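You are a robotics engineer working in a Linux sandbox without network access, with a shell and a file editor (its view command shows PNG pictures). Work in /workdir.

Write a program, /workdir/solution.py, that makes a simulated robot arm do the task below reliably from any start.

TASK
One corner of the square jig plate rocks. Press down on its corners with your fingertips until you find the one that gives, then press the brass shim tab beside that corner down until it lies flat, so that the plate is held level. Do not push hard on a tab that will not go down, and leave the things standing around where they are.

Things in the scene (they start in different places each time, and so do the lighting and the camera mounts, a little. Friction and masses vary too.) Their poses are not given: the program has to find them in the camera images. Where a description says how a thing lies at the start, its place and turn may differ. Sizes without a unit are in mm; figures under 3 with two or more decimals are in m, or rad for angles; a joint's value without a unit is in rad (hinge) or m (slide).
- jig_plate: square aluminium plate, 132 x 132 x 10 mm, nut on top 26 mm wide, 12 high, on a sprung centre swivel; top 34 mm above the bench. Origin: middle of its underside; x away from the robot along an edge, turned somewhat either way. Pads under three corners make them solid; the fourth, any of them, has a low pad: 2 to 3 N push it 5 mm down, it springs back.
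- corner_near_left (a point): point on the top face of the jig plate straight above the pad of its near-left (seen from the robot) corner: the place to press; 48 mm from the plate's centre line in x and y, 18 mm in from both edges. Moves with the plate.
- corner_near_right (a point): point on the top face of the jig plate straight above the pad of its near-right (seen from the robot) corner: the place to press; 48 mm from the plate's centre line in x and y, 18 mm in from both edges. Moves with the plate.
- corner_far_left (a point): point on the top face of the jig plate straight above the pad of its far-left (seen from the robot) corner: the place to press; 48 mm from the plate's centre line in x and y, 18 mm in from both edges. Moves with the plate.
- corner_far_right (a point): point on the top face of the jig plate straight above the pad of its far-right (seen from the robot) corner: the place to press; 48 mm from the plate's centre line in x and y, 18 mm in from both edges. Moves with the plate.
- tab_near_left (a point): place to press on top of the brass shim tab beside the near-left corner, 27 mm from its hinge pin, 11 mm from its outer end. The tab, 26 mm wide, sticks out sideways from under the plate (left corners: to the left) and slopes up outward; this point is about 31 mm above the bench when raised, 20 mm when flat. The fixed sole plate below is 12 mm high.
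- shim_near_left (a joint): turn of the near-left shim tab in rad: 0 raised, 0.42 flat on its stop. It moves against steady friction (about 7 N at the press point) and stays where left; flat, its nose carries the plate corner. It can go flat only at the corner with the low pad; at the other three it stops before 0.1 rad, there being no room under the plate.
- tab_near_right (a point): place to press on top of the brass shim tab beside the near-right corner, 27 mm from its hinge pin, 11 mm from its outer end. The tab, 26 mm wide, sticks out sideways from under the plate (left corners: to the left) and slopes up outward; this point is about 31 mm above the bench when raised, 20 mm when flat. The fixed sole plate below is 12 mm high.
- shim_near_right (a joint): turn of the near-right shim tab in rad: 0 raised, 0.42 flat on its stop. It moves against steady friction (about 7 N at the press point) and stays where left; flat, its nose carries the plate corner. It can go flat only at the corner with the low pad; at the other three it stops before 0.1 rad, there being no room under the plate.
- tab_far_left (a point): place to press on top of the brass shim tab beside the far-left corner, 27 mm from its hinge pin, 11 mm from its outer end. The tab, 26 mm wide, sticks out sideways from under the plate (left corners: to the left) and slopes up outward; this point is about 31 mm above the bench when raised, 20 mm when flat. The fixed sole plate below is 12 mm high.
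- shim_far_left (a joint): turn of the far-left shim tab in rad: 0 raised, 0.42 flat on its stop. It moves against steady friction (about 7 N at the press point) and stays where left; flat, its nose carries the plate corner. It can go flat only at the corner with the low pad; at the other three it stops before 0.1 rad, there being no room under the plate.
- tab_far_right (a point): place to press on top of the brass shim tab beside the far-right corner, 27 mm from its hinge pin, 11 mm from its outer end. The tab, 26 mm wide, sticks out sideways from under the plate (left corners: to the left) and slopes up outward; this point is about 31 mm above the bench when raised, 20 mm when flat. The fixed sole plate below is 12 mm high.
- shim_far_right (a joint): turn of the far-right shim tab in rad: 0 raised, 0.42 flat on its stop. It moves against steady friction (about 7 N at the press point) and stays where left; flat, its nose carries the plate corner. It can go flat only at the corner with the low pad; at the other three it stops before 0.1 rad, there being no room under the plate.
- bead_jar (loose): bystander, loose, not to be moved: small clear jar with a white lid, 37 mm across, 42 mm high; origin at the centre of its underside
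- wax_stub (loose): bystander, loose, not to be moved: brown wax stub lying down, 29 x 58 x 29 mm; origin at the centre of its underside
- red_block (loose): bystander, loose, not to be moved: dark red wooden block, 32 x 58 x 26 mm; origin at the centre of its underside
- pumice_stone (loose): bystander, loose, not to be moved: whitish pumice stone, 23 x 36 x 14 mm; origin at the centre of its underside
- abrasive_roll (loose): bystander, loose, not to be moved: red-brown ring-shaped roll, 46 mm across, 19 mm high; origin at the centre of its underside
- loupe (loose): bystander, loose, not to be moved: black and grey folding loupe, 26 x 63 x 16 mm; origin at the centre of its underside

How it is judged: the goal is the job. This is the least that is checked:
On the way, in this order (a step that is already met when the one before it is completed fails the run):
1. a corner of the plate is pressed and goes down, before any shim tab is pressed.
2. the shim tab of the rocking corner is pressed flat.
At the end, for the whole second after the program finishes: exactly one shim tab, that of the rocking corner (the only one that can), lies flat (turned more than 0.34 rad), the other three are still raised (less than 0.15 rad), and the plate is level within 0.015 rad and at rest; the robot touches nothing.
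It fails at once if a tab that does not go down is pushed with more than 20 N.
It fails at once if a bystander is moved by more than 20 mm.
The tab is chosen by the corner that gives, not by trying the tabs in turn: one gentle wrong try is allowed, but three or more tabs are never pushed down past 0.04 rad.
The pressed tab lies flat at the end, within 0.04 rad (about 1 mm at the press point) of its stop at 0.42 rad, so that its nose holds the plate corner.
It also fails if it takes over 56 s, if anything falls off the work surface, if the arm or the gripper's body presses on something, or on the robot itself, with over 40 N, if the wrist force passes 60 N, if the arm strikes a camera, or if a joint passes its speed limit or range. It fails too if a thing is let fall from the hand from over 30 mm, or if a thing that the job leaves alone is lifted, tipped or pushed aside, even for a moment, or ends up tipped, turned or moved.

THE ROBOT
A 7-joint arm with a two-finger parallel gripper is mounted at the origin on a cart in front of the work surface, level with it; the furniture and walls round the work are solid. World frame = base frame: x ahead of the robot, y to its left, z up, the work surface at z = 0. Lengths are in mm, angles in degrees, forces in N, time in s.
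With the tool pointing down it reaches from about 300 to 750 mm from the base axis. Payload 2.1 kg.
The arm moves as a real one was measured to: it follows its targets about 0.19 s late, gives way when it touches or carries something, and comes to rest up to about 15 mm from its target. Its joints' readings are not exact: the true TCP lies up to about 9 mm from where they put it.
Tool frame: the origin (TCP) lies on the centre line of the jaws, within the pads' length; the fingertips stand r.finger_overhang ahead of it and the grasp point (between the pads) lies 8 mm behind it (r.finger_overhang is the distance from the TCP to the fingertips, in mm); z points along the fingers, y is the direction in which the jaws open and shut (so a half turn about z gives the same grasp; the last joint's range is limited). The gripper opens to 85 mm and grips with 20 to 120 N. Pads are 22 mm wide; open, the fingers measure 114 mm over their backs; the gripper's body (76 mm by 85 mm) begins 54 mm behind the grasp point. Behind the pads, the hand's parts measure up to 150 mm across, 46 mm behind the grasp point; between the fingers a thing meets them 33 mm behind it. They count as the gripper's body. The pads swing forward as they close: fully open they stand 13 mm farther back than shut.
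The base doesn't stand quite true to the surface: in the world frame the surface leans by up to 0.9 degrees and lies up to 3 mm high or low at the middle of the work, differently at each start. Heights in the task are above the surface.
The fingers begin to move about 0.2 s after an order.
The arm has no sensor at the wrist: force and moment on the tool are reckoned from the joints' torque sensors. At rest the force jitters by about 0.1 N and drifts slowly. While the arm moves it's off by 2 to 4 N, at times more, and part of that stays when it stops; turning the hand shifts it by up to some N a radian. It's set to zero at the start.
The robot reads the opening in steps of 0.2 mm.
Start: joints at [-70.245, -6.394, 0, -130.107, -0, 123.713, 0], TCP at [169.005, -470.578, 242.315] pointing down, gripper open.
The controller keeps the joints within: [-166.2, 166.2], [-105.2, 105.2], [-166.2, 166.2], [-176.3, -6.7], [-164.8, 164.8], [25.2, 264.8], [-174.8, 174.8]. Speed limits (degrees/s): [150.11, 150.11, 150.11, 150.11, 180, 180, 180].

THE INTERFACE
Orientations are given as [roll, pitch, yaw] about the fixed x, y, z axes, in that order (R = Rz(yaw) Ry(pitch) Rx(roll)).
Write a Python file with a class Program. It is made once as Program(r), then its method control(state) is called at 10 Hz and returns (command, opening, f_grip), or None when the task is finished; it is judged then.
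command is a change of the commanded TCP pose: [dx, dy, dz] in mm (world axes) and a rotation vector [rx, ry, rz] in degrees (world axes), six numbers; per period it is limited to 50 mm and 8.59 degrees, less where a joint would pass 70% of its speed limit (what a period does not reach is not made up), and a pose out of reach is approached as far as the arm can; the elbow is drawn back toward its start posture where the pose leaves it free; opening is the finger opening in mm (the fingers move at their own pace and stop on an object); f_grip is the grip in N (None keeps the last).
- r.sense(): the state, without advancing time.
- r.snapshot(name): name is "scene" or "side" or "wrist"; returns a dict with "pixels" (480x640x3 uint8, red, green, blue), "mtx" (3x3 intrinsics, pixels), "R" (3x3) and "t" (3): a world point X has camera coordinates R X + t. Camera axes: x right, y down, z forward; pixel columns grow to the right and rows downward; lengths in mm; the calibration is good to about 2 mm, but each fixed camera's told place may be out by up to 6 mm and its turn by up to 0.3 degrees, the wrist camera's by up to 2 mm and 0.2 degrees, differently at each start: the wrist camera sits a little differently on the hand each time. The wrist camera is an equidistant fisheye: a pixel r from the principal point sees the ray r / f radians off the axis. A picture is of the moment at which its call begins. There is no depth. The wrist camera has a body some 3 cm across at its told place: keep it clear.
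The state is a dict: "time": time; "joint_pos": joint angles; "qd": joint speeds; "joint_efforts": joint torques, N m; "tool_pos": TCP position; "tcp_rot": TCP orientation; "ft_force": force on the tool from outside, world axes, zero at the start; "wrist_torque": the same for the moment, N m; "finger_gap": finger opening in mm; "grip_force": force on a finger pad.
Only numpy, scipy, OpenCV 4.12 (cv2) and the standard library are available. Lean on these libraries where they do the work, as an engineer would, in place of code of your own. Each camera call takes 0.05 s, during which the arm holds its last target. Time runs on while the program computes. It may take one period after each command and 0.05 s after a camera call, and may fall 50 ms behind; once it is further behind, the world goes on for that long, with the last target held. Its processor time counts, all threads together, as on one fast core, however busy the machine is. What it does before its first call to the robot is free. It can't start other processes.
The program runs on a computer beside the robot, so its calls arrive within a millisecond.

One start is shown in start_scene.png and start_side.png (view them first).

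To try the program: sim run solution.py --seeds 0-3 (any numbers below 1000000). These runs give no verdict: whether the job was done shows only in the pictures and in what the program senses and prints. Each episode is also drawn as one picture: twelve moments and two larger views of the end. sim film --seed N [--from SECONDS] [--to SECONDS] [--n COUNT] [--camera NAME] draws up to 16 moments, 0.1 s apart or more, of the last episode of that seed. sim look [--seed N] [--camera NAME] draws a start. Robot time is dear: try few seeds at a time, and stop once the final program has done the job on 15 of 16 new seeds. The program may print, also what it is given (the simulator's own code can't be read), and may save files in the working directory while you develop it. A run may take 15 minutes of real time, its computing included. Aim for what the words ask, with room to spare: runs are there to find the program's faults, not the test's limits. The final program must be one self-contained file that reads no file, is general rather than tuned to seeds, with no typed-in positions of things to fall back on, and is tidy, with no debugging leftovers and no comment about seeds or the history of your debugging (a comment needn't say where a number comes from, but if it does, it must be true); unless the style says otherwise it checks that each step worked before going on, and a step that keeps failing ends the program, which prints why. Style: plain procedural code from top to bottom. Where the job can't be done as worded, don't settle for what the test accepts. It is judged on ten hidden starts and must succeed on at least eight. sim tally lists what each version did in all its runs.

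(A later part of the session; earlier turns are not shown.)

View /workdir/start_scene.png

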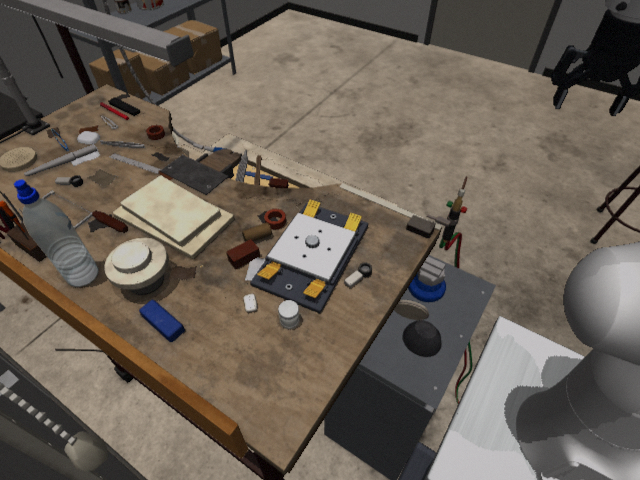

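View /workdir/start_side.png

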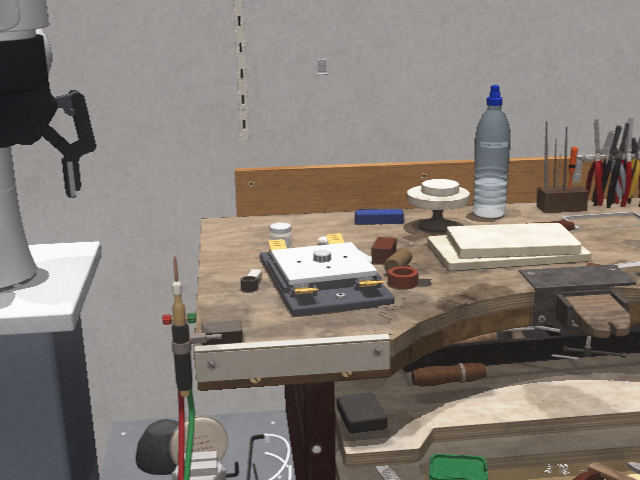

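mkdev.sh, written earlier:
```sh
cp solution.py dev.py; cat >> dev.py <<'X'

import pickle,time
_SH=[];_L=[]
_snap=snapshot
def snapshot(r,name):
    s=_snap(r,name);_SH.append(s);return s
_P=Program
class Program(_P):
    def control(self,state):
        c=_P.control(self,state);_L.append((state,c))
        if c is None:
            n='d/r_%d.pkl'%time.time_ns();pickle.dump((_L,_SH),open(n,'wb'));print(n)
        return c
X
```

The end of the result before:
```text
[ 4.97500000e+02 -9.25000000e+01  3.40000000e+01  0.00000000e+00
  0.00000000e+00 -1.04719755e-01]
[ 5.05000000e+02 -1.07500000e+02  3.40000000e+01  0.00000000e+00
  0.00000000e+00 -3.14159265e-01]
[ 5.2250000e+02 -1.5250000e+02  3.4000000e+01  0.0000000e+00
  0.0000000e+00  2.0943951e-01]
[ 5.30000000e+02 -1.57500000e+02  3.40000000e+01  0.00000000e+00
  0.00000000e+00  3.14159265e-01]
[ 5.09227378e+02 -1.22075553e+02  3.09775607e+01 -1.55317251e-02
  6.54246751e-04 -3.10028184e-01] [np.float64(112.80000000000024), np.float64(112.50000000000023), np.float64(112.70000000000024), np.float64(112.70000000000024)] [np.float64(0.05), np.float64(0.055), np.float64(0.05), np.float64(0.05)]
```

```bash
cd /workdir; bash mkdev.sh; sim run dev.py --seeds 0-2
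```

```text
seed 0: ran (35.06 s, 0.11 s of it while the program computed)
  peaks (forces smoothed over 0.04 s; joint_speed as a share of its limit): {'wrist_N': 16.1, 'joint_speed': 0.2}
  printed:
    [ 540.67717669 -164.40448696   33.89953091] [-0.41443671 -0.11736323 18.23548859] [np.float64(112.50000000000023), np.float64(112.50000000000023), np.float64(112.40000000000023), np.float64(112.60000000000024)]
    near-left corner stops at +1.6 mm
    far-left corner stops at -2.6 mm
    far-right corner stops at +0.1 mm
    near-right corner stops at +0.2 mm
    the far-left corner gives
    far-left tab stops +1.2 mm from flat, off [-3.0311578   4.25574664]
    [ 540.42876957 -164.78901639   34.07708763] [-0.57723014 -0.10675183 18.25776352] [np.float64(0.05), np.float64(0.4049999999999999), np.float64(0.11499999999999999), np.float64(0.05)]
    d/r_1799221606622712737.pkl
seed 1: ran (32.44 s, 0.09 s of it while the program computed)
  peaks (forces smoothed over 0.04 s; joint_speed as a share of its limit): {'wrist_N': 15.83, 'joint_speed': 0.2}
  printed:
    [ 509.30813931 -122.11877373   30.95340182] [ -0.68725519   0.14968162 -17.73666718] [np.float64(112.50000000000023), np.float64(112.20000000000023), np.float64(112.90000000000023), np.float64(112.70000000000024)]
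    near-left corner stops at -1.0 mm
    far-left corner stops at +1.7 mm
    far-right corner stops at +1.1 mm
    near-right corner stops at +2.1 mm
    the near-left corner gives
    near-left tab stops +0.9 mm from flat, off [-0.77607802  2.48617491]
    [ 508.91160997 -122.36403721   31.17455102] [ -0.94469391   0.10695098 -17.72175386] [np.float64(0.4099999999999999), np.float64(0.075), np.float64(0.05), np.float64(0.05)]
    d/r_1799221604631483220.pkl
seed 2: ran (32.06 s, 0.11 s of it while the program computed)
  peaks (forces smoothed over 0.04 s; joint_speed as a share of its limit): {'wrist_N': 16.1, 'joint_speed': 0.2}
  printed:
    [ 510.41913317 -111.4209437    29.83807953] [ 0.01544141 -0.38258119 -6.03878726] [np.float64(112.70000000000024), np.float64(112.40000000000023), np.float64(112.80000000000024), np.float64(112.60000000000024)]
    near-left corner stops at +2.8 mm
    far-left corner stops at +2.2 mm
    far-right corner stops at +1.3 mm
    near-right corner stops at -2.2 mm
    the near-right corner gives
    near-right tab stops -1.5 mm from flat, off [-1.24733932 -4.03039764]
    [ 510.1160205  -111.63368522   29.66400663] [-0.1729873  -0.17021506 -6.0501333 ] [np.float64(0.05), np.float64(0.05), np.float64(0.05), np.float64(0.4099999999999999)]
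    d/r_1799221603645818991.pkl
seed 0 drawn, picture: /workdir/pics/film_8_0.png
seed 1 drawn, picture: /workdir/pics/film_8_1.png
seed 2 drawn, picture: /workdir/pics/film_8_2.png
3 run
```

View /workdir/pics/film_8_0.png

```bash
cd /workdir; cat > tr.py <<'E'
import pickle,sys,numpy as np
np.set_printoptions(precision=2,suppress=True,linewidth=200)
L,S=pickle.load(open(sys.argv[1],'rb'))
for s,c in L:
    if float(sys.argv[2])<=s['time']<=float(sys.argv[3]): print('%.1f'%s['time'],s['tool_pos'],s['ft_force'],s['tcp_rot'][:2],None if c is None else c[0][:3])
E
python3 tr.py d/r_1799221606622712737.pkl 5 34
```

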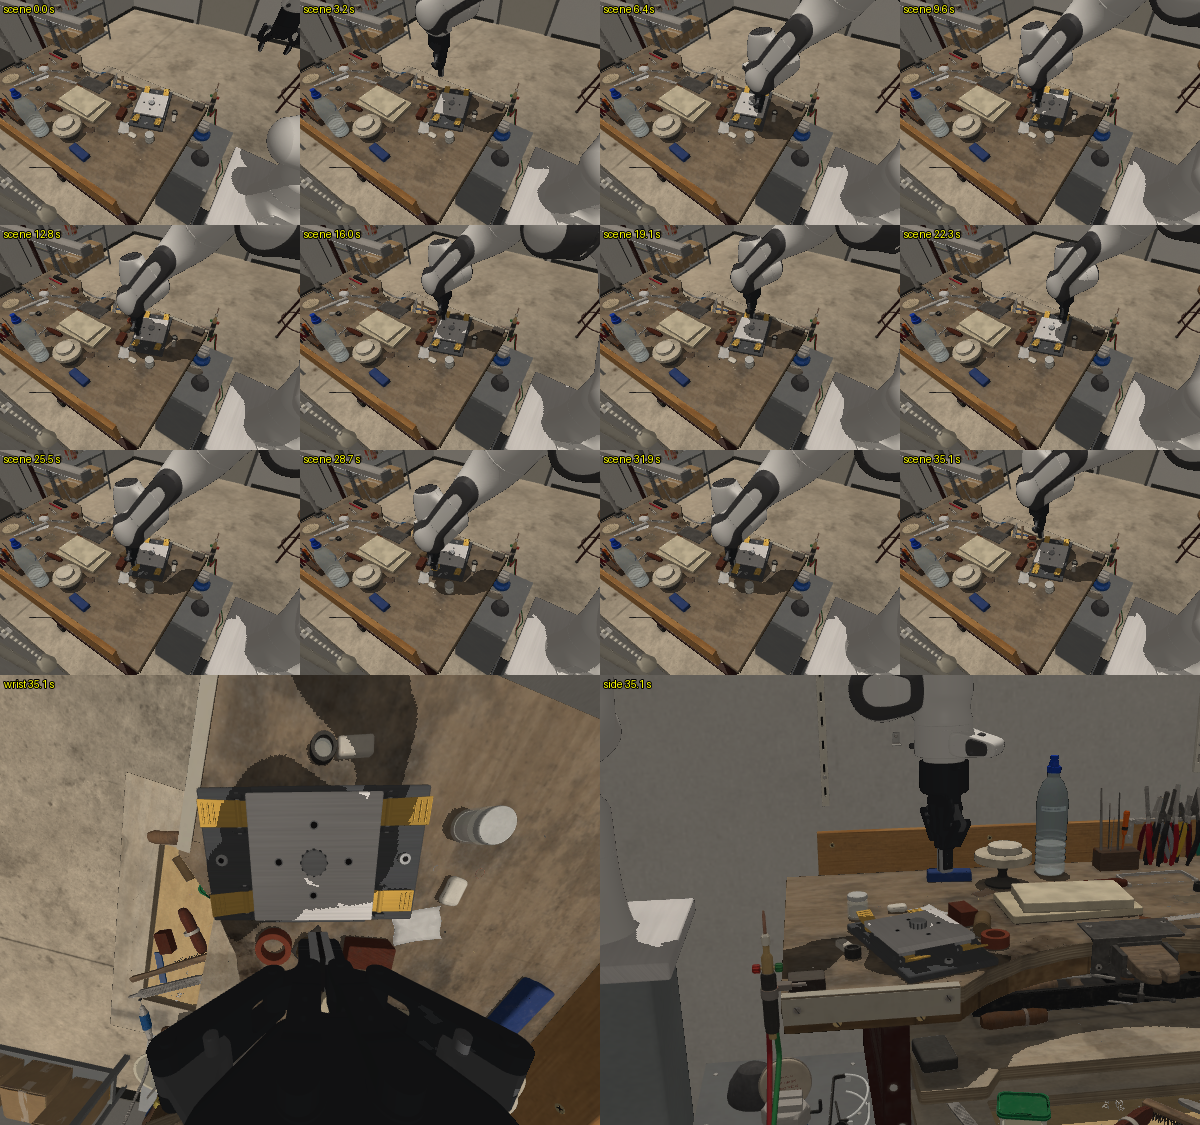

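```text
5.0 [ 531.64 -140.6    89.48] [-5.3  -3.05 -0.61] [-179.38    0.92] [-10.26   1.08  -7.8 ]
5.1 [ 517.19 -139.35   78.22] [-6.19 -3.1  -0.71] [-179.38    1.01] [-6.59  0.69 -5.01]
5.2 [ 503.73 -138.06   68.71] [-6.05 -3.37 -0.12] [-179.39    1.08] [-2.27  0.24 -1.73]
5.3 [ 492.75 -136.91   61.65] [-4.54 -2.81 -1.61] [-179.42    1.12] [0. 0. 0.]
5.4 [ 485.44 -136.08   57.59] [-5.52 -3.15 -0.19] [-179.46    1.14] [0. 0. 0.]
5.5 [ 482.08 -135.61   56.47] [-5.27 -3.54 -0.93] [-179.5     1.11] [0. 0. 0.]
5.6 [ 481.42 -135.42   57.17] [-5.45 -3.2  -0.58] [-179.57    1.05] [-0.23  0.31 -2.  ]
5.7 [ 481.8  -135.37   58.25] [-4.95 -3.92 -0.91] [-179.64    0.97] [-0.31  0.3  -2.  ]
5.8 [ 482.01 -135.26   58.55] [-5.08 -3.18 -0.87] [-179.69    0.92] [-0.35  0.28 -2.  ]
5.9 [ 481.56 -134.96   57.96] [-4.93 -3.57 -0.48] [-179.72    0.9 ] [-0.26  0.23 -2.  ]
6.0 [ 480.65 -134.56   56.98] [-4.92 -3.03 -0.67] [-179.74    0.89] [-0.08  0.15 -2.  ]
6.1 [ 479.68 -134.14   55.93] [-5.27 -2.46 -1.  ] [-179.77    0.87] [ 0.11  0.06 -2.  ]
6.2 [ 478.82 -133.8    54.99] [-4.57 -3.26 -0.69] [-179.81    0.85] [ 0.28 -0.   -2.  ]
6.3 [ 478.14 -133.54   54.21] [-4.95 -2.78 -0.62] [-179.84    0.82] [ 0.42 -0.05 -1.1 ]
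6.4 [ 477.74 -133.38   53.4 ] [-4.69 -3.11 -0.19] [-179.88    0.78] [ 0.49 -0.09 -1.1 ]
6.5 [ 477.68 -133.28   52.33] [-5.33 -3.04  0.29] [-179.9     0.77] [ 0.51 -0.11 -1.1 ]
6.6 [ 477.72 -133.22   51.1 ] [-5.45 -2.95  0.07] [-179.9     0.75] [ 0.5  -0.12 -1.1 ]
6.7 [ 477.7  -133.16   49.79] [-5.23 -2.15  0.05] [-179.9     0.75] [ 0.5  -0.13 -1.1 ]
6.8 [ 477.68 -133.12   48.55] [-6.28 -2.44 -0.18] [-179.89    0.75] [ 0.51 -0.14 -1.1 ]
6.9 [ 477.66 -133.09   47.38] [-6.14 -2.1   0.37] [-179.89    0.74] [ 0.51 -0.14 -1.1 ]
7.0 [ 477.66 -133.07   46.27] [-6.44 -2.6   0.15] [-179.89    0.73] [ 0.   0.  -1.1]
7.1 [ 477.69 -133.08   46.13] [-8.9  -2.05  5.26] [-179.9     0.73] [ 0.   0.  -1.1]
7.2 [ 477.68 -133.08   46.11] [-8.86 -1.91  5.75] [-179.9     0.73] [ 0.   0.  -1.1]
7.3 [ 477.67 -133.08   46.1 ] [-8.77 -1.94  6.09] [-179.9     0.74] [ 0.   0.  -1.1]
7.4 [ 477.66 -133.08   46.09] [-8.94 -2.01  6.78] [-179.91    0.74] [0. 0. 0.]
7.5 [ 477.66 -133.07   46.07] [-8.99 -1.9   7.21] [-179.91    0.75] [0. 0. 0.]
7.6 [ 477.66 -133.08   46.06] [-9.06 -1.87  7.76] [-179.91    0.75] [0.   0.   1.44]
7.7 [ 477.65 -133.08   46.05] [-9.17 -1.83  8.11] [-179.91    0.75] [0.   0.   4.04]
7.8 [ 477.66 -133.09   46.06] [-9.2  -1.81  7.99] [-179.91    0.75] [0.   0.   5.83]
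7.9 [ 477.71 -133.11   46.14] [-8.57 -1.93  5.26] [-179.9     0.73] [0.   0.   6.48]
8.0 [ 477.76 -133.13   46.24] [-7.86 -2.2   1.76] [-179.89    0.71] [0.   0.   5.83]
8.1 [ 478.73 -133.34   46.9 ] [-5.55 -2.31 -0.69] [-179.93    0.61] [0.   0.   4.04]
8.2 [ 481.14 -133.94   49.37] [-6.38 -3.25 -0.24] [179.91   0.32] [0.   0.   1.44]
8.3 [ 483.59 -134.62   53.31] [-6.86 -2.99 -0.15] [179.66  -0.07] [0. 0. 1.]
8.4 [ 485.23 -135.11   57.27] [-6.46 -2.88 -0.73] [179.46  -0.36] [ 2.17  0.72 -0.09]
8.5 [ 485.92 -135.3    60.11] [-5.16 -2.54 -0.9 ] [179.37  -0.47] [ 6.29  2.09 -0.27]
8.6 [ 486.36 -135.04   61.54] [-5.87 -3.3  -1.2 ] [179.33  -0.53] [ 9.8   3.26 -0.42]
8.7 [ 487.75 -133.89   62.42] [-6.28 -3.4  -1.24] [179.31  -0.56] [12.35  4.11 -0.53]
8.8 [ 491.64 -131.68   64.78] [-6.68 -3.24 -1.15] [179.27  -0.65] [13.69  4.56 -0.59]
8.9 [ 499.31 -128.5    67.82] [-6.44 -3.94 -0.42] [179.21  -0.79] [13.69  4.56 -0.59]
9.0 [ 510.21 -124.39   69.95] [-7.58 -4.21 -0.23] [179.16  -0.92] [12.35  4.11 -0.53]
9.1 [ 523.01 -119.6    70.58] [-6.28 -3.78 -1.04] [179.17  -1.01] [ 9.8   3.26 -0.42]
9.2 [ 536.18 -114.71   69.88] [-6.29 -3.54 -0.16] [179.23  -1.04] [ 6.29  2.09 -0.27]
9.3 [ 548.32 -110.33   68.37] [-5.94 -3.59 -0.57] [179.31  -1.04] [ 2.17  0.72 -0.09]
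9.4 [ 558.2  -106.99   66.59] [-6.62 -3.51 -0.81] [179.39  -1.02] [0. 0. 0.]
9.5 [ 564.91 -105.01   64.9 ] [-4.93 -3.47 -1.29] [179.45  -0.99] [0. 0. 0.]
9.6 [ 568.27 -104.41   63.61] [-6.29 -3.78 -0.25] [179.5   -0.95] [0. 0. 0.]
9.7 [ 569.39 -104.57   63.  ] [-6.5  -4.46 -0.38] [179.53  -0.92] [ 0.33  0.16 -2.  ]
9.8 [ 569.62 -104.62   63.01] [-6.39 -4.53  0.03] [179.54  -0.9 ] [ 0.29  0.17 -2.  ]
9.9 [ 569.61 -104.62   62.94] [-6.3  -4.45  0.54] [179.54  -0.9 ] [ 0.29  0.17 -2.  ]
10.0 [ 569.28 -104.54   62.14] [-6.73 -4.74  0.08] [179.58  -0.83] [ 0.36  0.15 -2.  ]
10.1 [ 568.8  -104.36   60.58] [-6.12 -3.02  1.1 ] [179.66  -0.71] [ 0.46  0.12 -2.  ]
10.2 [ 568.4  -104.16   58.62] [-5.7  -3.56 -0.04] [179.73  -0.56] [ 0.55  0.08 -2.  ]
10.3 [ 568.2  -103.96   56.56] [-5.25 -3.91  0.43] [179.8   -0.42] [ 0.59  0.03 -2.  ]
10.4 [ 568.22 -103.77   54.59] [-5.59 -3.07  0.33] [179.86  -0.28] [ 0.59 -0.   -1.1 ]
10.5 [ 568.37 -103.63   52.7 ] [-5.83 -2.45  0.15] [179.91  -0.17] [ 0.57 -0.03 -1.1 ]
10.6 [ 568.68 -103.59   51.03] [-5.47 -3.02  0.44] [179.95  -0.07] [ 0.51 -0.04 -1.1 ]
10.7 [ 569.12 -103.63   49.73] [-5.56 -3.24  0.82] [179.97  -0.  ] [ 0.42 -0.03 -1.1 ]
10.8 [ 569.61 -103.71   48.69] [-5.91 -3.05  0.99] [179.98   0.04] [ 0.33 -0.02 -1.1 ]
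10.9 [ 570.02 -103.77   47.74] [-5.8  -2.73  0.77] [179.99   0.09] [ 0.25 -0.   -1.1 ]
11.0 [ 570.3  -103.79   46.78] [-5.63 -2.86 -0.22] [-179.98    0.13] [ 0.19  0.   -1.1 ]
11.1 [ 570.47 -103.74   45.84] [-6.53 -3.3   0.08] [-179.96    0.18] [ 0.   0.  -1.1]
11.2 [ 570.52 -103.64   45.11] [-6.69 -3.19  0.37] [-179.93    0.23] [ 0.   0.  -1.1]
11.3 [ 570.56 -103.59   44.65] [-7.23 -3.28  0.68] [-179.92    0.26] [ 0.   0.  -1.1]
11.4 [ 570.57 -103.56   44.33] [-7.27 -3.18  1.06] [-179.91    0.28] [ 0.   0.  -1.1]
11.5 [ 570.58 -103.52   44.03] [-7.17 -3.07  1.21] [-179.9     0.29] [ 0.   0.  -1.1]
11.6 [ 570.6  -103.49   43.7 ] [-7.16 -2.83  2.05] [-179.89    0.31] [ 0.   0.  -1.1]
11.7 [ 570.62 -103.45   43.36] [-6.7  -2.92  2.52] [-179.88    0.34] [ 0.   0.  -1.1]
11.8 [ 570.63 -103.42   43.  ] [-6.52 -2.95  2.81] [-179.87    0.36] [ 0.   0.  -1.1]
11.9 [ 570.65 -103.39   42.66] [-6.11 -2.93  3.2 ] [-179.86    0.38] [ 0.   0.  -1.1]
12.0 [ 570.66 -103.36   42.32] [-6.19 -3.15  3.69] [-179.85    0.4 ] [ 0.   0.  -1.1]
12.1 [ 570.69 -103.38   42.25] [-6.72 -3.02  4.59] [-179.85    0.4 ] [ 0.   0.  -1.1]
12.2 [ 570.67 -103.37   42.2 ] [-6.67 -2.99  4.91] [-179.85    0.41] [ 0.   0.  -1.1]
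12.3 [ 570.68 -103.36   42.16] [-7.04 -2.78  5.62] [-179.85    0.41] [ 0.   0.  -1.1]
12.4 [ 570.68 -103.37   42.11] [-7.44 -2.73  6.36] [-179.85    0.41] [ 0.   0.  -1.1]
12.5 [ 570.68 -103.38   42.07] [-7.35 -2.64  7.1 ] [-179.86    0.41] [0. 0. 0.]
12.6 [ 570.69 -103.38   42.04] [-7.54 -2.58  7.69] [-179.86    0.41] [0. 0. 0.]
12.7 [ 570.69 -103.38   42.03] [-7.52 -2.54  7.72] [-179.86    0.41] [0.   0.   1.99]
12.8 [ 570.68 -103.37   42.02] [-7.4  -2.36  7.77] [-179.86    0.41] [0.   0.   5.56]
12.9 [ 570.73 -103.39   42.06] [-7.93 -2.55  7.5 ] [-179.87    0.41] [0.   0.   8.04]
13.0 [ 570.85 -103.42   42.14] [-8.72 -2.48  6.88] [-179.87    0.4 ] [0.   0.   8.92]
13.1 [ 571.01 -103.46   42.37] [-9.28 -2.28  4.21] [-179.88    0.37] [0.   0.   8.04]
13.2 [ 571.92 -103.67   43.53] [-7.38 -3.22  0.92] [-179.94    0.25] [0.   0.   5.56]
13.3 [ 574.94 -104.32   46.87] [-6.82 -3.79 -1.25] [179.85  -0.1 ] [0.   0.   1.99]
13.4 [ 578.24 -104.98   51.67] [-7.13 -2.26 -0.67] [179.63  -0.49] [0. 0. 1.]
13.5 [ 579.79 -105.27   56.44] [-6.36 -2.49 -0.46] [179.53  -0.67] [0. 0. 1.]
13.6 [ 580.25 -105.32   59.92] [-5.49 -3.41 -0.69] [179.48  -0.74] [ 0.59 -2.25 -0.11]
13.7 [ 580.36 -105.31   61.83] [-5.43 -3.86 -1.33] [179.46  -0.75] [ 1.73 -6.53 -0.31]
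13.8 [ 580.29 -105.83   62.43] [-5.2  -3.07 -1.09] [179.45  -0.75] [  2.69 -10.17  -0.48]
13.9 [ 580.06 -108.27   62.72] [-6.06 -1.96 -0.55] [179.38  -0.69] [  3.39 -12.81  -0.6 ]
14.0 [ 580.26 -113.75   64.04] [-5.3  -1.63 -1.17] [179.21  -0.62] [  3.76 -14.2   -0.67]
14.1 [ 581.26 -122.45   66.48] [-6.23 -1.74 -0.33] [179.05  -0.59] [  3.76 -14.2   -0.67]
14.2 [ 583.31 -134.57   68.66] [-6.   -1.67 -0.84] [178.94  -0.6 ] [  3.39 -12.81  -0.6 ]
14.3 [ 585.98 -149.18   69.57] [-6.02 -2.02 -0.24] [178.87  -0.6 ] [  2.69 -10.17  -0.48]
14.4 [ 588.86 -164.21   69.16] [-4.94 -3.3  -0.22] [178.84  -0.57] [ 1.73 -6.53 -0.31]
14.5 [ 591.73 -177.56   67.93] [-5.99 -3.24  0.24] [178.85  -0.54] [ 0.59 -2.25 -0.11]
14.6 [ 594.37 -187.69   66.44] [-5.07 -3.66 -0.57] [178.87  -0.5 ] [0. 0. 0.]
14.7 [ 596.55 -193.73   65.12] [-6.31 -2.81 -0.93] [178.89  -0.48] [0. 0. 0.]
14.8 [ 598.08 -195.89   64.23] [-5.62 -2.91 -0.15] [178.9   -0.45] [0. 0. 0.]
14.9 [ 598.85 -196.15   63.87] [-5.66 -3.36 -0.45] [178.91  -0.43] [ 0.46  0.27 -2.  ]
15.0 [ 599.06 -196.22   63.96] [-5.88 -2.91 -0.37] [178.91  -0.43] [ 0.42  0.28 -2.  ]
15.1 [ 599.09 -196.23   63.86] [-6.01 -3.04 -0.04] [178.92  -0.42] [ 0.41  0.29 -2.  ]
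15.2 [ 598.85 -196.15   62.94] [-6.02 -3.38  0.63] [178.96  -0.36] [ 0.46  0.27 -2.  ]
15.3 [ 598.52 -196.05   61.26] [-5.33 -3.81  0.07] [179.03  -0.25] [ 0.53  0.25 -2.  ]
15.4 [ 598.25 -195.95   59.2 ] [-6.16 -3.53 -0.6 ] [179.12  -0.13] [ 0.59  0.23 -2.  ]
15.5 [ 598.14 -195.83   57.08] [-6.28 -3.47 -0.15] [179.2   -0.01] [ 0.62  0.2  -2.  ]
15.6 [ 598.25 -195.58   55.07] [-5.14 -3.4   0.16] [179.28   0.08] [ 0.6   0.15 -1.1 ]
15.7 [ 598.52 -195.24   53.17] [-4.15 -2.53  0.38] [179.35   0.17] [ 0.55  0.08 -1.1 ]
15.8 [ 598.91 -194.93   51.5 ] [-5.35 -2.79 -0.4 ] [179.42   0.23] [ 0.48  0.01 -1.1 ]
15.9 [ 599.41 -194.71   50.2 ] [-6.35 -2.27 -0.1 ] [179.46   0.27] [ 0.38 -0.03 -1.1 ]
16.0 [ 599.91 -194.6    49.17] [-6.1  -2.04  0.27] [179.49   0.29] [ 0.28 -0.05 -1.1 ]
16.1 [ 600.32 -194.56   48.23] [-6.11 -2.36  0.09] [179.51   0.32] [ 0.2  -0.06 -1.1 ]
16.2 [ 600.59 -194.52   47.27] [-5.99 -2.71  0.02] [179.54   0.35] [ 0.   0.  -1.1]
16.3 [ 600.73 -194.49   46.26] [-6.43 -2.92  0.48] [179.57   0.39] [ 0.   0.  -1.1]
16.4 [ 600.9  -194.48   45.61] [-6.34 -2.87  1.12] [179.59   0.42] [ 0.   0.  -1.1]
16.5 [ 601.03 -194.48   45.58] [-7.18 -2.43  2.38] [179.59   0.41] [ 0.   0.  -1.1]
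16.6 [ 601.02 -194.48   45.57] [-7.22 -2.38  2.62] [179.59   0.41] [ 0.   0.  -1.1]
16.7 [ 601.01 -194.47   45.54] [-7.4  -2.32  3.28] [179.59   0.41] [ 0.   0.  -1.1]
16.8 [ 601.   -194.47   45.52] [-7.61 -2.28  3.78] [179.59   0.42] [ 0.   0.  -1.1]
16.9 [ 600.99 -194.47   45.49] [-7.57 -2.39  4.43] [179.59   0.42] [ 0.   0.  -1.1]
17.0 [ 600.98 -194.46   45.48] [-7.72 -2.44  5.02] [179.59   0.42] [ 0.   0.  -1.1]
17.1 [ 600.98 -194.45   45.46] [-7.88 -2.32  5.71] [179.6    0.42] [ 0.   0.  -1.1]
17.2 [ 600.97 -194.45   45.44] [-7.99 -2.29  6.21] [179.6    0.42] [ 0.   0.  -1.1]
17.3 [ 600.96 -194.45   45.41] [-8.22 -2.32  6.79] [179.6    0.42] [0. 0. 0.]
17.4 [ 600.95 -194.45   45.4 ] [-8.21 -2.36  7.19] [179.6    0.42] [0. 0. 0.]
17.5 [ 600.96 -194.44   45.4 ] [-8.28 -2.48  7.16] [179.6    0.42] [0.   0.   1.77]
17.6 [ 600.96 -194.43   45.4 ] [-8.36 -2.35  7.17] [179.6    0.42] [0.   0.   4.95]
17.7 [ 600.98 -194.45   45.42] [-8.69 -2.32  6.76] [179.6    0.42] [0.   0.   7.16]
17.8 [ 601.06 -194.48   45.49] [-9.5  -1.95  5.8 ] [179.59   0.41] [0.   0.   7.94]
17.9 [ 601.18 -194.51   45.58] [-9.13 -2.11  3.23] [179.58   0.4 ] [0.   0.   7.16]
18.0 [ 602.61 -194.74   46.69] [-5.67 -2.89 -0.04] [179.5    0.27] [0.   0.   4.95]
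18.1 [ 605.91 -195.45   49.44] [-5.72 -2.89 -0.72] [179.29  -0.05] [0.   0.   1.77]
18.2 [ 608.58 -196.15   53.27] [-6.86 -3.19 -1.7 ] [179.12  -0.3 ] [0. 0. 1.]
18.3 [ 609.78 -196.5    57.31] [-5.52 -4.08 -1.44] [179.05  -0.41] [0. 0. 1.]
18.4 [ 610.12 -196.6    60.41] [-5.63 -3.96 -0.82] [179.02  -0.45] [-2.38 -0.78 -0.13]
18.5 [ 610.19 -196.62   62.22] [-5.36 -3.72 -0.05] [179.01  -0.46] [-6.9  -2.27 -0.37]
18.6 [ 610.2  -196.62   62.92] [-5.36 -3.6  -0.34] [179.01  -0.47] [-10.75  -3.53  -0.57]
18.7 [ 609.4  -196.99   62.72] [-5.12 -3.24 -0.47] [179.04  -0.42] [-13.54  -4.45  -0.72]
18.8 [ 604.2  -198.46   61.51] [-3.99 -2.27 -0.44] [179.25  -0.13] [-15.01  -4.93  -0.8 ]
18.9 [ 593.69 -201.6    60.04] [-3.2  -3.54 -0.57] [179.65   0.4 ] [-15.01  -4.93  -0.8 ]
19.0 [ 580.2  -206.59   59.17] [-5.33 -2.63 -0.51] [179.97   0.81] [-13.54  -4.45  -0.72]
19.1 [ 565.47 -212.7    58.71] [-4.6  -1.66 -0.12] [-179.9     0.97] [-10.75  -3.53  -0.57]
19.2 [ 550.28 -218.64   58.35] [-4.31 -2.42 -0.26] [-179.85    1.07] [-6.9  -2.27 -0.37]
19.3 [ 536.17 -223.35   58.12] [-6.69 -3.2  -1.21] [-179.81    1.13] [-2.38 -0.78 -0.13]
19.4 [ 524.71 -226.35   58.14] [-5.06 -2.93 -0.56] [-179.79    1.16] [0. 0. 0.]
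19.5 [ 517.1  -227.49   58.51] [-5.14 -2.86 -0.42] [-179.77    1.15] [0. 0. 0.]
19.6 [ 513.49 -227.17   59.11] [-4.35 -1.95  0.1 ] [-179.77    1.13] [0. 0. 0.]
19.7 [ 512.34 -226.66   59.6 ] [-4.9  -2.61  0.75] [-179.79    1.1 ] [-0.4   0.33 -2.  ]
19.8 [ 512.11 -226.56   59.75] [-4.7  -2.54  0.56] [-179.81    1.08] [-0.36  0.31 -2.  ]
19.9 [ 511.92 -226.48   59.42] [-4.54 -2.49  0.73] [-179.83    1.06] [-0.32  0.3  -2.  ]
20.0 [ 511.3 -226.2   58.6] [-4.94 -2.36  0.58] [-179.84    1.04] [-0.2   0.24 -2.  ]
20.1 [ 510.39 -225.81   57.5 ] [-5.02 -2.4   0.57] [-179.85    1.02] [-0.02  0.17 -2.  ]
20.2 [ 509.45 -225.4    56.37] [-5.27 -2.72  0.26] [-179.86    1.01] [ 0.17  0.08 -2.  ]
20.3 [ 508.61 -225.04   55.35] [-5.24 -3.25  0.  ] [-179.88    0.99] [ 0.34  0.01 -2.  ]
20.4 [ 507.95 -224.75   54.5 ] [-5.1  -3.67  0.01] [-179.9     0.97] [ 0.47 -0.05 -1.1 ]
20.5 [ 507.48 -224.54   53.73] [-4.23 -3.53 -0.31] [-179.92    0.94] [ 0.56 -0.09 -1.1 ]
20.6 [ 507.33 -224.48   52.82] [-4.36 -3.22 -0.1 ] [-179.93    0.93] [ 0.59 -0.1  -1.1 ]
20.7 [ 507.37 -224.5    51.74] [-4.44 -2.88 -0.37] [-179.94    0.92] [ 0.58 -0.09 -1.1 ]
20.8 [ 507.35 -224.5    50.51] [-5.47 -3.    0.6 ] [-179.94    0.92] [ 0.59 -0.09 -1.1 ]
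20.9 [ 507.31 -224.5    49.27] [-5.77 -3.14 -0.22] [-179.95    0.92] [ 0.59 -0.09 -1.1 ]
21.0 [ 507.28 -224.49   48.07] [-5.65 -2.67  0.24] [-179.95    0.92] [ 0.6 -0.1 -1.1]
21.1 [ 507.28 -224.43   46.91] [-5.75 -3.06  0.33] [-179.95    0.92] [ 0.   0.  -1.1]
21.2 [ 507.31 -224.31   45.8 ] [-5.86 -2.75  1.1 ] [-179.95    0.92] [ 0.   0.  -1.1]
21.3 [ 507.41 -224.3    45.42] [-7.55 -2.33  4.38] [-179.96    0.9 ] [ 0.   0.  -1.1]
21.4 [ 507.4  -224.31   45.42] [-7.35 -2.28  4.3 ] [-179.96    0.9 ] [ 0.   0.  -1.1]
21.5 [ 507.4  -224.3    45.42] [-7.33 -2.12  4.32] [-179.96    0.9 ] [ 0.   0.  -1.1]
21.6 [ 507.4  -224.3    45.41] [-7.26 -2.2   4.29] [-179.96    0.9 ] [ 0.   0.  -1.1]
21.7 [ 507.4 -224.3   45.4] [-7.46 -2.05  4.84] [-179.96    0.9 ] [ 0.   0.  -1.1]
21.8 [ 507.4  -224.3    45.38] [-7.64 -1.88  5.59] [-179.96    0.9 ] [ 0.   0.  -1.1]
21.9 [ 507.4  -224.3    45.36] [-7.93 -1.83  6.39] [-179.96    0.9 ] [ 0.   0.  -1.1]
22.0 [ 507.4  -224.3    45.34] [-8.27 -1.68  7.15] [-179.96    0.9 ] [ 0.   0.  -1.1]
22.1 [ 507.4  -224.3    45.33] [-8.54 -1.62  7.85] [-179.96    0.9 ] [0. 0. 0.]
22.2 [ 507.39 -224.3    45.31] [-8.69 -1.59  8.32] [-179.96    0.9 ] [0. 0. 0.]
22.3 [ 507.4  -224.3    45.31] [-8.76 -1.57  8.39] [-179.96    0.9 ] [0.   0.   1.77]
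22.4 [ 507.39 -224.3    45.31] [-8.68 -1.52  8.37] [-179.96    0.9 ] [0.   0.   4.95]
22.5 [ 507.39 -224.3    45.31] [-8.74 -1.49  8.38] [-179.96    0.9 ] [0.   0.   7.16]
22.6 [ 507.43 -224.31   45.33] [-9.08 -1.46  8.03] [-179.96    0.9 ] [0.   0.   7.94]
22.7 [ 507.5  -224.35   45.46] [-8.25 -1.69  3.91] [-179.97    0.89] [0.   0.   7.16]
22.8 [ 508.35 -224.49   46.05] [-5.76 -1.42  0.21] [179.98   0.82] [0.   0.   4.95]
22.9 [ 510.94 -225.11   48.45] [-5.91 -2.69 -0.31] [179.77   0.56] [0.   0.   1.77]
23.0 [ 513.69 -226.01   52.71] [-6.39 -3.7   0.17] [179.47   0.2 ] [0. 0. 1.]
23.1 [ 515.57 -226.74   57.26] [-5.96 -3.83 -0.63] [179.21  -0.12] [ 0.59  2.5  -0.06]
23.2 [ 516.39 -227.04   60.6 ] [-6.57 -2.15 -0.65] [179.09  -0.26] [ 1.75  7.36 -0.18]
23.3 [ 516.93 -226.58   62.27] [-6.2  -2.67 -0.95] [179.07  -0.32] [ 2.8  11.78 -0.29]
23.4 [ 518.06 -223.98   62.5 ] [-6.08 -3.66 -1.14] [179.14  -0.38] [ 3.69 15.53 -0.39]
23.5 [ 520.48 -217.88   62.41] [-6.25 -4.18 -0.23] [179.29  -0.48] [ 4.37 18.37 -0.46]
23.6 [ 524.21 -206.87   61.92] [-6.67 -5.52 -1.29] [179.49  -0.56] [ 4.79 20.14 -0.5 ]
23.7 [ 528.9  -190.38   60.98] [-5.93 -5.31 -1.06] [179.74  -0.57] [ 4.93 20.74 -0.51]
23.8 [ 534.14 -169.76   60.07] [-5.26 -3.62 -0.37] [-179.99   -0.56] [ 4.79 20.14 -0.5 ]
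23.9 [ 539.46 -147.08   59.5 ] [-6.07 -2.73 -0.75] [-179.75   -0.57] [ 4.37 18.37 -0.46]
24.0 [ 544.49 -124.32   59.24] [-5.29 -3.67 -0.56] [-179.55   -0.6 ] [ 3.69 15.53 -0.39]
24.1 [ 548.85 -103.05   59.25] [-6.05 -2.94  0.23] [-179.42   -0.65] [ 2.8  11.78 -0.29]
24.2 [552.06 -84.44  59.31] [-5.02 -2.89 -0.6 ] [-179.36   -0.65] [ 1.75  7.36 -0.18]
24.3 [554.17 -69.32  59.35] [-5.67 -3.95 -0.02] [-179.35   -0.63] [ 0.59  2.5  -0.06]
24.4 [555.44 -58.39  59.37] [-6.1  -3.47 -0.03] [-179.36   -0.61] [0. 0. 0.]
24.5 [556.07 -52.12  59.37] [-6.43 -1.95 -0.54] [-179.37   -0.6 ] [0. 0. 0.]
24.6 [556.26 -50.04  59.38] [-5.75 -1.85 -0.13] [-179.36   -0.6 ] [0. 0. 0.]
24.7 [556.26 -50.05  59.38] [-6.25 -2.25 -0.1 ] [-179.37   -0.6 ] [-0.53 -0.54  1.38]
24.8 [556.26 -50.06  59.38] [-6.4  -2.11 -0.03] [-179.37   -0.6 ] [-0.53 -0.54  1.37]
24.9 [556.25 -50.15  59.38] [-6.48 -2.18  0.01] [-179.37   -0.6 ] [-0.53 -0.52  1.38]
25.0 [556.26 -50.53  59.46] [-6.03 -2.6  -0.34] [-179.38   -0.6 ] [-0.53 -0.42  1.36]
25.1 [556.48 -51.27  60.04] [-5.77 -2.38 -0.9 ] [-179.43   -0.64] [-0.59 -0.24  1.21]
25.2 [556.94 -52.13  61.15] [-6.37 -2.34 -1.38] [-179.51   -0.74] [-0.71 -0.02  0.93]
25.3 [557.55 -52.89  62.55] [-6.12 -2.28 -0.73] [-179.59   -0.85] [-0.87  0.17  0.58]
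25.4 [558.1  -53.45  63.92] [-5.04 -2.73 -0.79] [-179.66   -0.96] [-1.01  0.31  0.24]
25.5 [558.29 -53.78  64.99] [-5.79 -2.89 -0.21] [-179.7   -1. ] [-1.06  0.4  -0.03]
25.6 [558.01 -53.92  65.62] [-5.34 -3.03 -0.43] [-179.71   -1.01] [-0.99  0.43 -0.19]
25.7 [557.12 -53.86  65.8 ] [-5.59 -3.05  0.35] [-179.72   -0.97] [-0.77  0.42 -0.23]
25.8 [555.89 -53.58  65.69] [-5.7  -3.13  0.38] [-179.71   -0.9 ] [-0.46  0.35 -0.2 ]
25.9 [554.63 -53.17  65.49] [-5.37 -3.03 -0.03] [-179.7    -0.81] [-0.11  0.2  -2.  ]
26.0 [553.6  -52.76  65.31] [-5.19 -3.21  1.18] [-179.7    -0.74] [ 0.1   0.12 -2.  ]
26.1 [552.72 -52.44  64.87] [-4.75 -3.37  0.78] [-179.69   -0.65] [ 0.28  0.06 -2.  ]
26.2 [551.68 -52.24  64.13] [-5.38 -3.93 -0.26] [-179.67   -0.54] [ 0.49  0.02 -2.  ]
26.3 [550.63 -52.15  63.4 ] [-5.36 -3.76 -0.67] [-179.65   -0.43] [ 0.7 -0.  -2. ]
26.4 [549.76 -52.12  62.79] [-6.1  -3.79 -0.44] [-179.63   -0.33] [ 0.88 -0.01 -2.  ]
26.5 [549.11 -52.12  62.34] [-5.99 -3.93 -0.03] [-179.63   -0.26] [ 1.   -0.01 -2.  ]
26.6 [548.68 -52.11  62.  ] [-5.97 -4.16 -0.35] [-179.63   -0.2 ] [ 1.   -0.01 -2.  ]
26.7 [548.34 -52.07  61.31] [-5.92 -3.68 -0.36] [-179.62   -0.13] [ 1.   -0.02 -2.  ]
26.8 [547.63 -51.97  59.86] [-5.16 -4.03  0.04] [-179.57    0.01] [ 1.   -0.04 -2.  ]
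26.9 [546.66 -51.83  57.9 ] [-5.61 -3.54 -0.08] [-179.5     0.21] [ 1.   -0.06 -2.  ]
27.0 [545.77 -51.72  55.78] [-5.39 -2.98  0.21] [-179.43    0.38] [ 1.   -0.09 -2.  ]
27.1 [545.49 -51.66  53.73] [-4.77 -2.99 -0.38] [-179.41    0.44] [ 1.  -0.1 -1.1]
27.2 [545.77 -51.68  51.78] [-5.59 -2.55  0.  ] [-179.41    0.46] [ 1.  -0.1 -1.1]
27.3 [546.49 -51.77  50.06] [-4.98 -3.15 -0.87] [-179.41    0.47] [ 1.   -0.08 -1.1 ]
27.4 [547.48 -51.89  48.71] [-4.96 -2.66  0.05] [-179.42    0.48] [ 1.   -0.05 -1.1 ]
27.5 [548.56 -52.02  47.61] [-5.7  -2.55  0.42] [-179.43    0.48] [ 1.   -0.03 -1.1 ]
27.6 [549.63 -52.12  46.63] [-6.13 -2.46  0.36] [-179.43    0.48] [ 0.   0.  -1.1]
27.7 [550.65 -52.21  45.64] [-6.15 -2.79  0.11] [-179.44    0.48] [ 0.   0.  -1.1]
27.8 [551.1  -52.24  45.36] [-9.09 -3.07  3.67] [-179.46    0.47] [ 0.   0.  -1.1]
27.9 [551.12 -52.31  45.32] [-7.93 -2.83  2.76] [-179.47    0.48] [ 0.   0.  -1.1]
28.0 [551.12 -52.31  45.29] [-8.33 -2.86  3.17] [-179.48    0.49] [ 0.   0.  -1.1]
28.1 [551.11 -52.3   45.26] [-8.29 -2.83  3.77] [-179.49    0.5 ] [ 0.   0.  -1.1]
28.2 [551.11 -52.3   45.23] [-8.51 -2.7   4.36] [-179.5    0.5] [ 0.   0.  -1.1]
28.3 [551.12 -52.29  45.2 ] [-8.81 -2.75  5.11] [-179.51    0.5 ] [ 0.   0.  -1.1]
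28.4 [551.12 -52.28  45.17] [-8.87 -2.71  5.88] [-179.51    0.51] [ 0.   0.  -1.1]
28.5 [551.13 -52.29  45.14] [-9.07 -2.71  6.58] [-179.52    0.51] [ 0.   0.  -1.1]
28.6 [551.13 -52.27  45.11] [-9.24 -2.64  7.03] [-179.53    0.51] [ 0.   0.  -1.1]
28.7 [551.12 -52.2   44.92] [-9.02 -2.14  7.31] [-179.54    0.52] [ 0.   0.  -1.1]
28.8 [551.05 -51.95  44.35] [-9.28 -1.48  7.48] [-179.53    0.53] [ 0.   0.  -1.1]
28.9 [550.93 -51.58  43.44] [-9.42 -1.93  7.87] [-179.52    0.55] [ 0.   0.  -1.1]
29.0 [550.81 -51.15  42.29] [-9.08 -2.15  8.  ] [-179.5     0.57] [ 0.   0.  -1.1]
29.1 [550.68 -50.71  41.01] [-9.13 -2.78  7.51] [-179.49    0.59] [ 0.   0.  -1.1]
29.2 [550.55 -50.31  39.67] [-9.08 -2.54  7.35] [-179.47    0.61] [ 0.   0.  -1.1]
29.3 [550.44 -49.97  38.3 ] [-8.44 -2.17  7.01] [-179.46    0.62] [ 0.   0.  -1.1]
29.4 [550.35 -49.67  36.95] [-8.4  -1.94  6.5 ] [-179.45    0.63] [ 0.   0.  -1.1]
29.5 [550.27 -49.44  35.63] [-8.55 -1.92  6.67] [-179.45    0.63] [ 0.   0.  -1.1]
29.6 [550.2  -49.26  34.35] [-8.87 -1.34  6.09] [-179.44    0.63] [ 0.   0.  -1.1]
29.7 [550.15 -49.13  33.14] [-7.95 -1.5   6.19] [-179.44    0.63] [ 0.   0.  -1.1]
29.8 [550.17 -49.11  32.38] [-8.9  -0.56  8.  ] [-179.45    0.61] [ 0.   0.  -1.1]
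29.9 [550.18 -49.12  32.3 ] [-9.1  -0.49  8.17] [-179.46    0.62] [ 0.   0.  -1.1]
30.0 [550.18 -49.11  32.28] [-9.34 -0.63  9.04] [-179.46    0.62] [ 0.   0.  -1.1]
30.1 [550.18 -49.12  32.24] [-9.62 -0.76  9.76] [-179.47    0.62] [ 0.   0.  -1.1]
30.2 [550.18 -49.12  32.22] [-9.89 -0.61 10.54] [-179.47    0.62] [ 0.   0.  -1.1]
30.3 [550.18 -49.11  32.19] [-10.09  -0.58  11.36] [-179.48    0.62] [0. 0. 0.]
30.4 [550.18 -49.11  32.16] [-10.26  -0.57  11.86] [-179.48    0.62] [0. 0. 0.]
30.5 [550.18 -49.11  32.17] [-10.24  -0.55  11.85] [-179.48    0.62] [ 0.   0.  -1.1]
30.6 [550.18 -49.11  32.16] [-10.2   -0.56  11.97] [-179.49    0.63] [ 0.   0.  -1.1]
30.7 [550.19 -49.11  32.14] [-10.56  -0.51  12.82] [-179.49    0.63] [ 0.   0.  -1.1]
30.8 [550.19 -49.11  32.11] [-10.88  -0.45  13.66] [-179.49    0.63] [ 0.   0.  -1.1]
30.9 [550.19 -49.11  32.08] [-11.21  -0.51  14.5 ] [-179.5     0.63] [0. 0. 0.]
31.0 [550.19 -49.11  32.06] [-11.37  -0.53  15.04] [-179.5     0.63] [0. 0. 0.]
31.1 [550.19 -49.11  32.07] [-11.39  -0.53  15.04] [-179.5     0.63] [0.   0.   3.41]
31.2 [550.19 -49.11  32.06] [-11.39  -0.53  15.07] [-179.51    0.63] [0.   0.   9.55]
31.3 [550.22 -49.11  32.08] [-11.4   -0.47  14.76] [-179.51    0.63] [ 0.    0.   13.79]
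31.4 [550.35 -49.13  32.24] [-11.34  -0.53  10.33] [-179.52    0.61] [ 0.    0.   15.31]
31.5 [550.59 -49.23  32.54] [-7.18 -1.6   0.62] [-179.54    0.58] [ 0.    0.   13.79]
31.6 [554.22 -51.01  35.33] [-6.53 -3.26 -1.22] [-179.76    0.22] [0.   0.   9.55]
31.7 [559.39 -53.19  42.68] [-5.62 -2.67 -1.28] [179.92  -0.32] [0.   0.   3.41]
31.8 [562.39 -54.26  53.51] [-5.9  -3.61 -0.43] [179.76  -0.56] [0. 0. 1.]
31.9 [563.74 -54.53  64.36] [-4.7  -3.12 -0.45] [179.64  -0.74] [0. 0. 1.]
32.0 [564.33 -54.63  71.83] [-5.51 -2.33  0.09] [179.56  -0.86] [ 0.49 -1.97  1.12]
32.1 [564.44 -54.63  75.01] [-5.47 -2.99 -0.46] [179.54  -0.88] [ 1.42 -5.75  3.26]
32.2 [564.19 -54.93  75.35] [-5.86 -2.78 -0.96] [179.55  -0.84] [ 2.24 -9.07  5.14]
32.3 [563.7  -56.84  75.34] [-5.5  -1.72 -0.88] [179.53  -0.74] [  2.88 -11.65   6.6 ]
32.4 [564.   -61.65  76.79] [-5.15 -0.66 -1.99] [179.43  -0.6 ] [  3.29 -13.29   7.53]
32.5 [565.85 -69.89  81.02] [-5.51 -2.32 -1.84] [179.26  -0.49] [  3.43 -13.85   7.84]
32.6 [568.77 -81.64  87.8 ] [-6.82 -3.2  -0.68] [179.11  -0.43] [  3.29 -13.29   7.53]
32.7 [572.06 -95.94  96.14] [-6.18 -1.62 -0.04] [179.01  -0.42] [  2.88 -11.65   6.6 ]
32.8 [ 575.26 -111.05  104.85] [-6.42 -2.69 -0.46] [178.94  -0.43] [ 2.24 -9.07  5.14]
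32.9 [ 578.19 -125.16  112.95] [-6.23 -3.18 -0.61] [178.9   -0.43] [ 1.42 -5.75  3.26]
33.0 [ 580.58 -136.89  119.97] [-5.33 -2.33 -0.16] [178.87  -0.44] [ 0.49 -1.97  1.12]
33.1 [ 582.38 -145.37  125.53] [-5.7  -2.77  0.05] [178.86  -0.45] [0. 0. 0.]
33.2 [ 583.6  -150.17  129.09] [-5.17 -3.17 -0.3 ] [178.86  -0.47] [0. 0. 0.]
33.3 [ 584.15 -151.68  130.57] [-5.05 -2.68 -0.63] [178.87  -0.47] [0. 0. 0.]
33.4 [ 584.13 -151.68  130.71] [-4.95 -2.65 -0.85] [178.88  -0.44] [0. 0. 0.]
33.5 [ 583.99 -151.64  130.66] [-5.36 -2.35 -0.91] [178.9   -0.41] [0. 0. 0.]
33.6 [ 583.95 -151.63  130.64] [-5.14 -2.38 -0.9 ] [178.9   -0.41] [0. 0. 0.]
33.7 [ 583.94 -151.63  130.64] [-5.07 -2.29 -1.05] [178.9  -0.4] None
```

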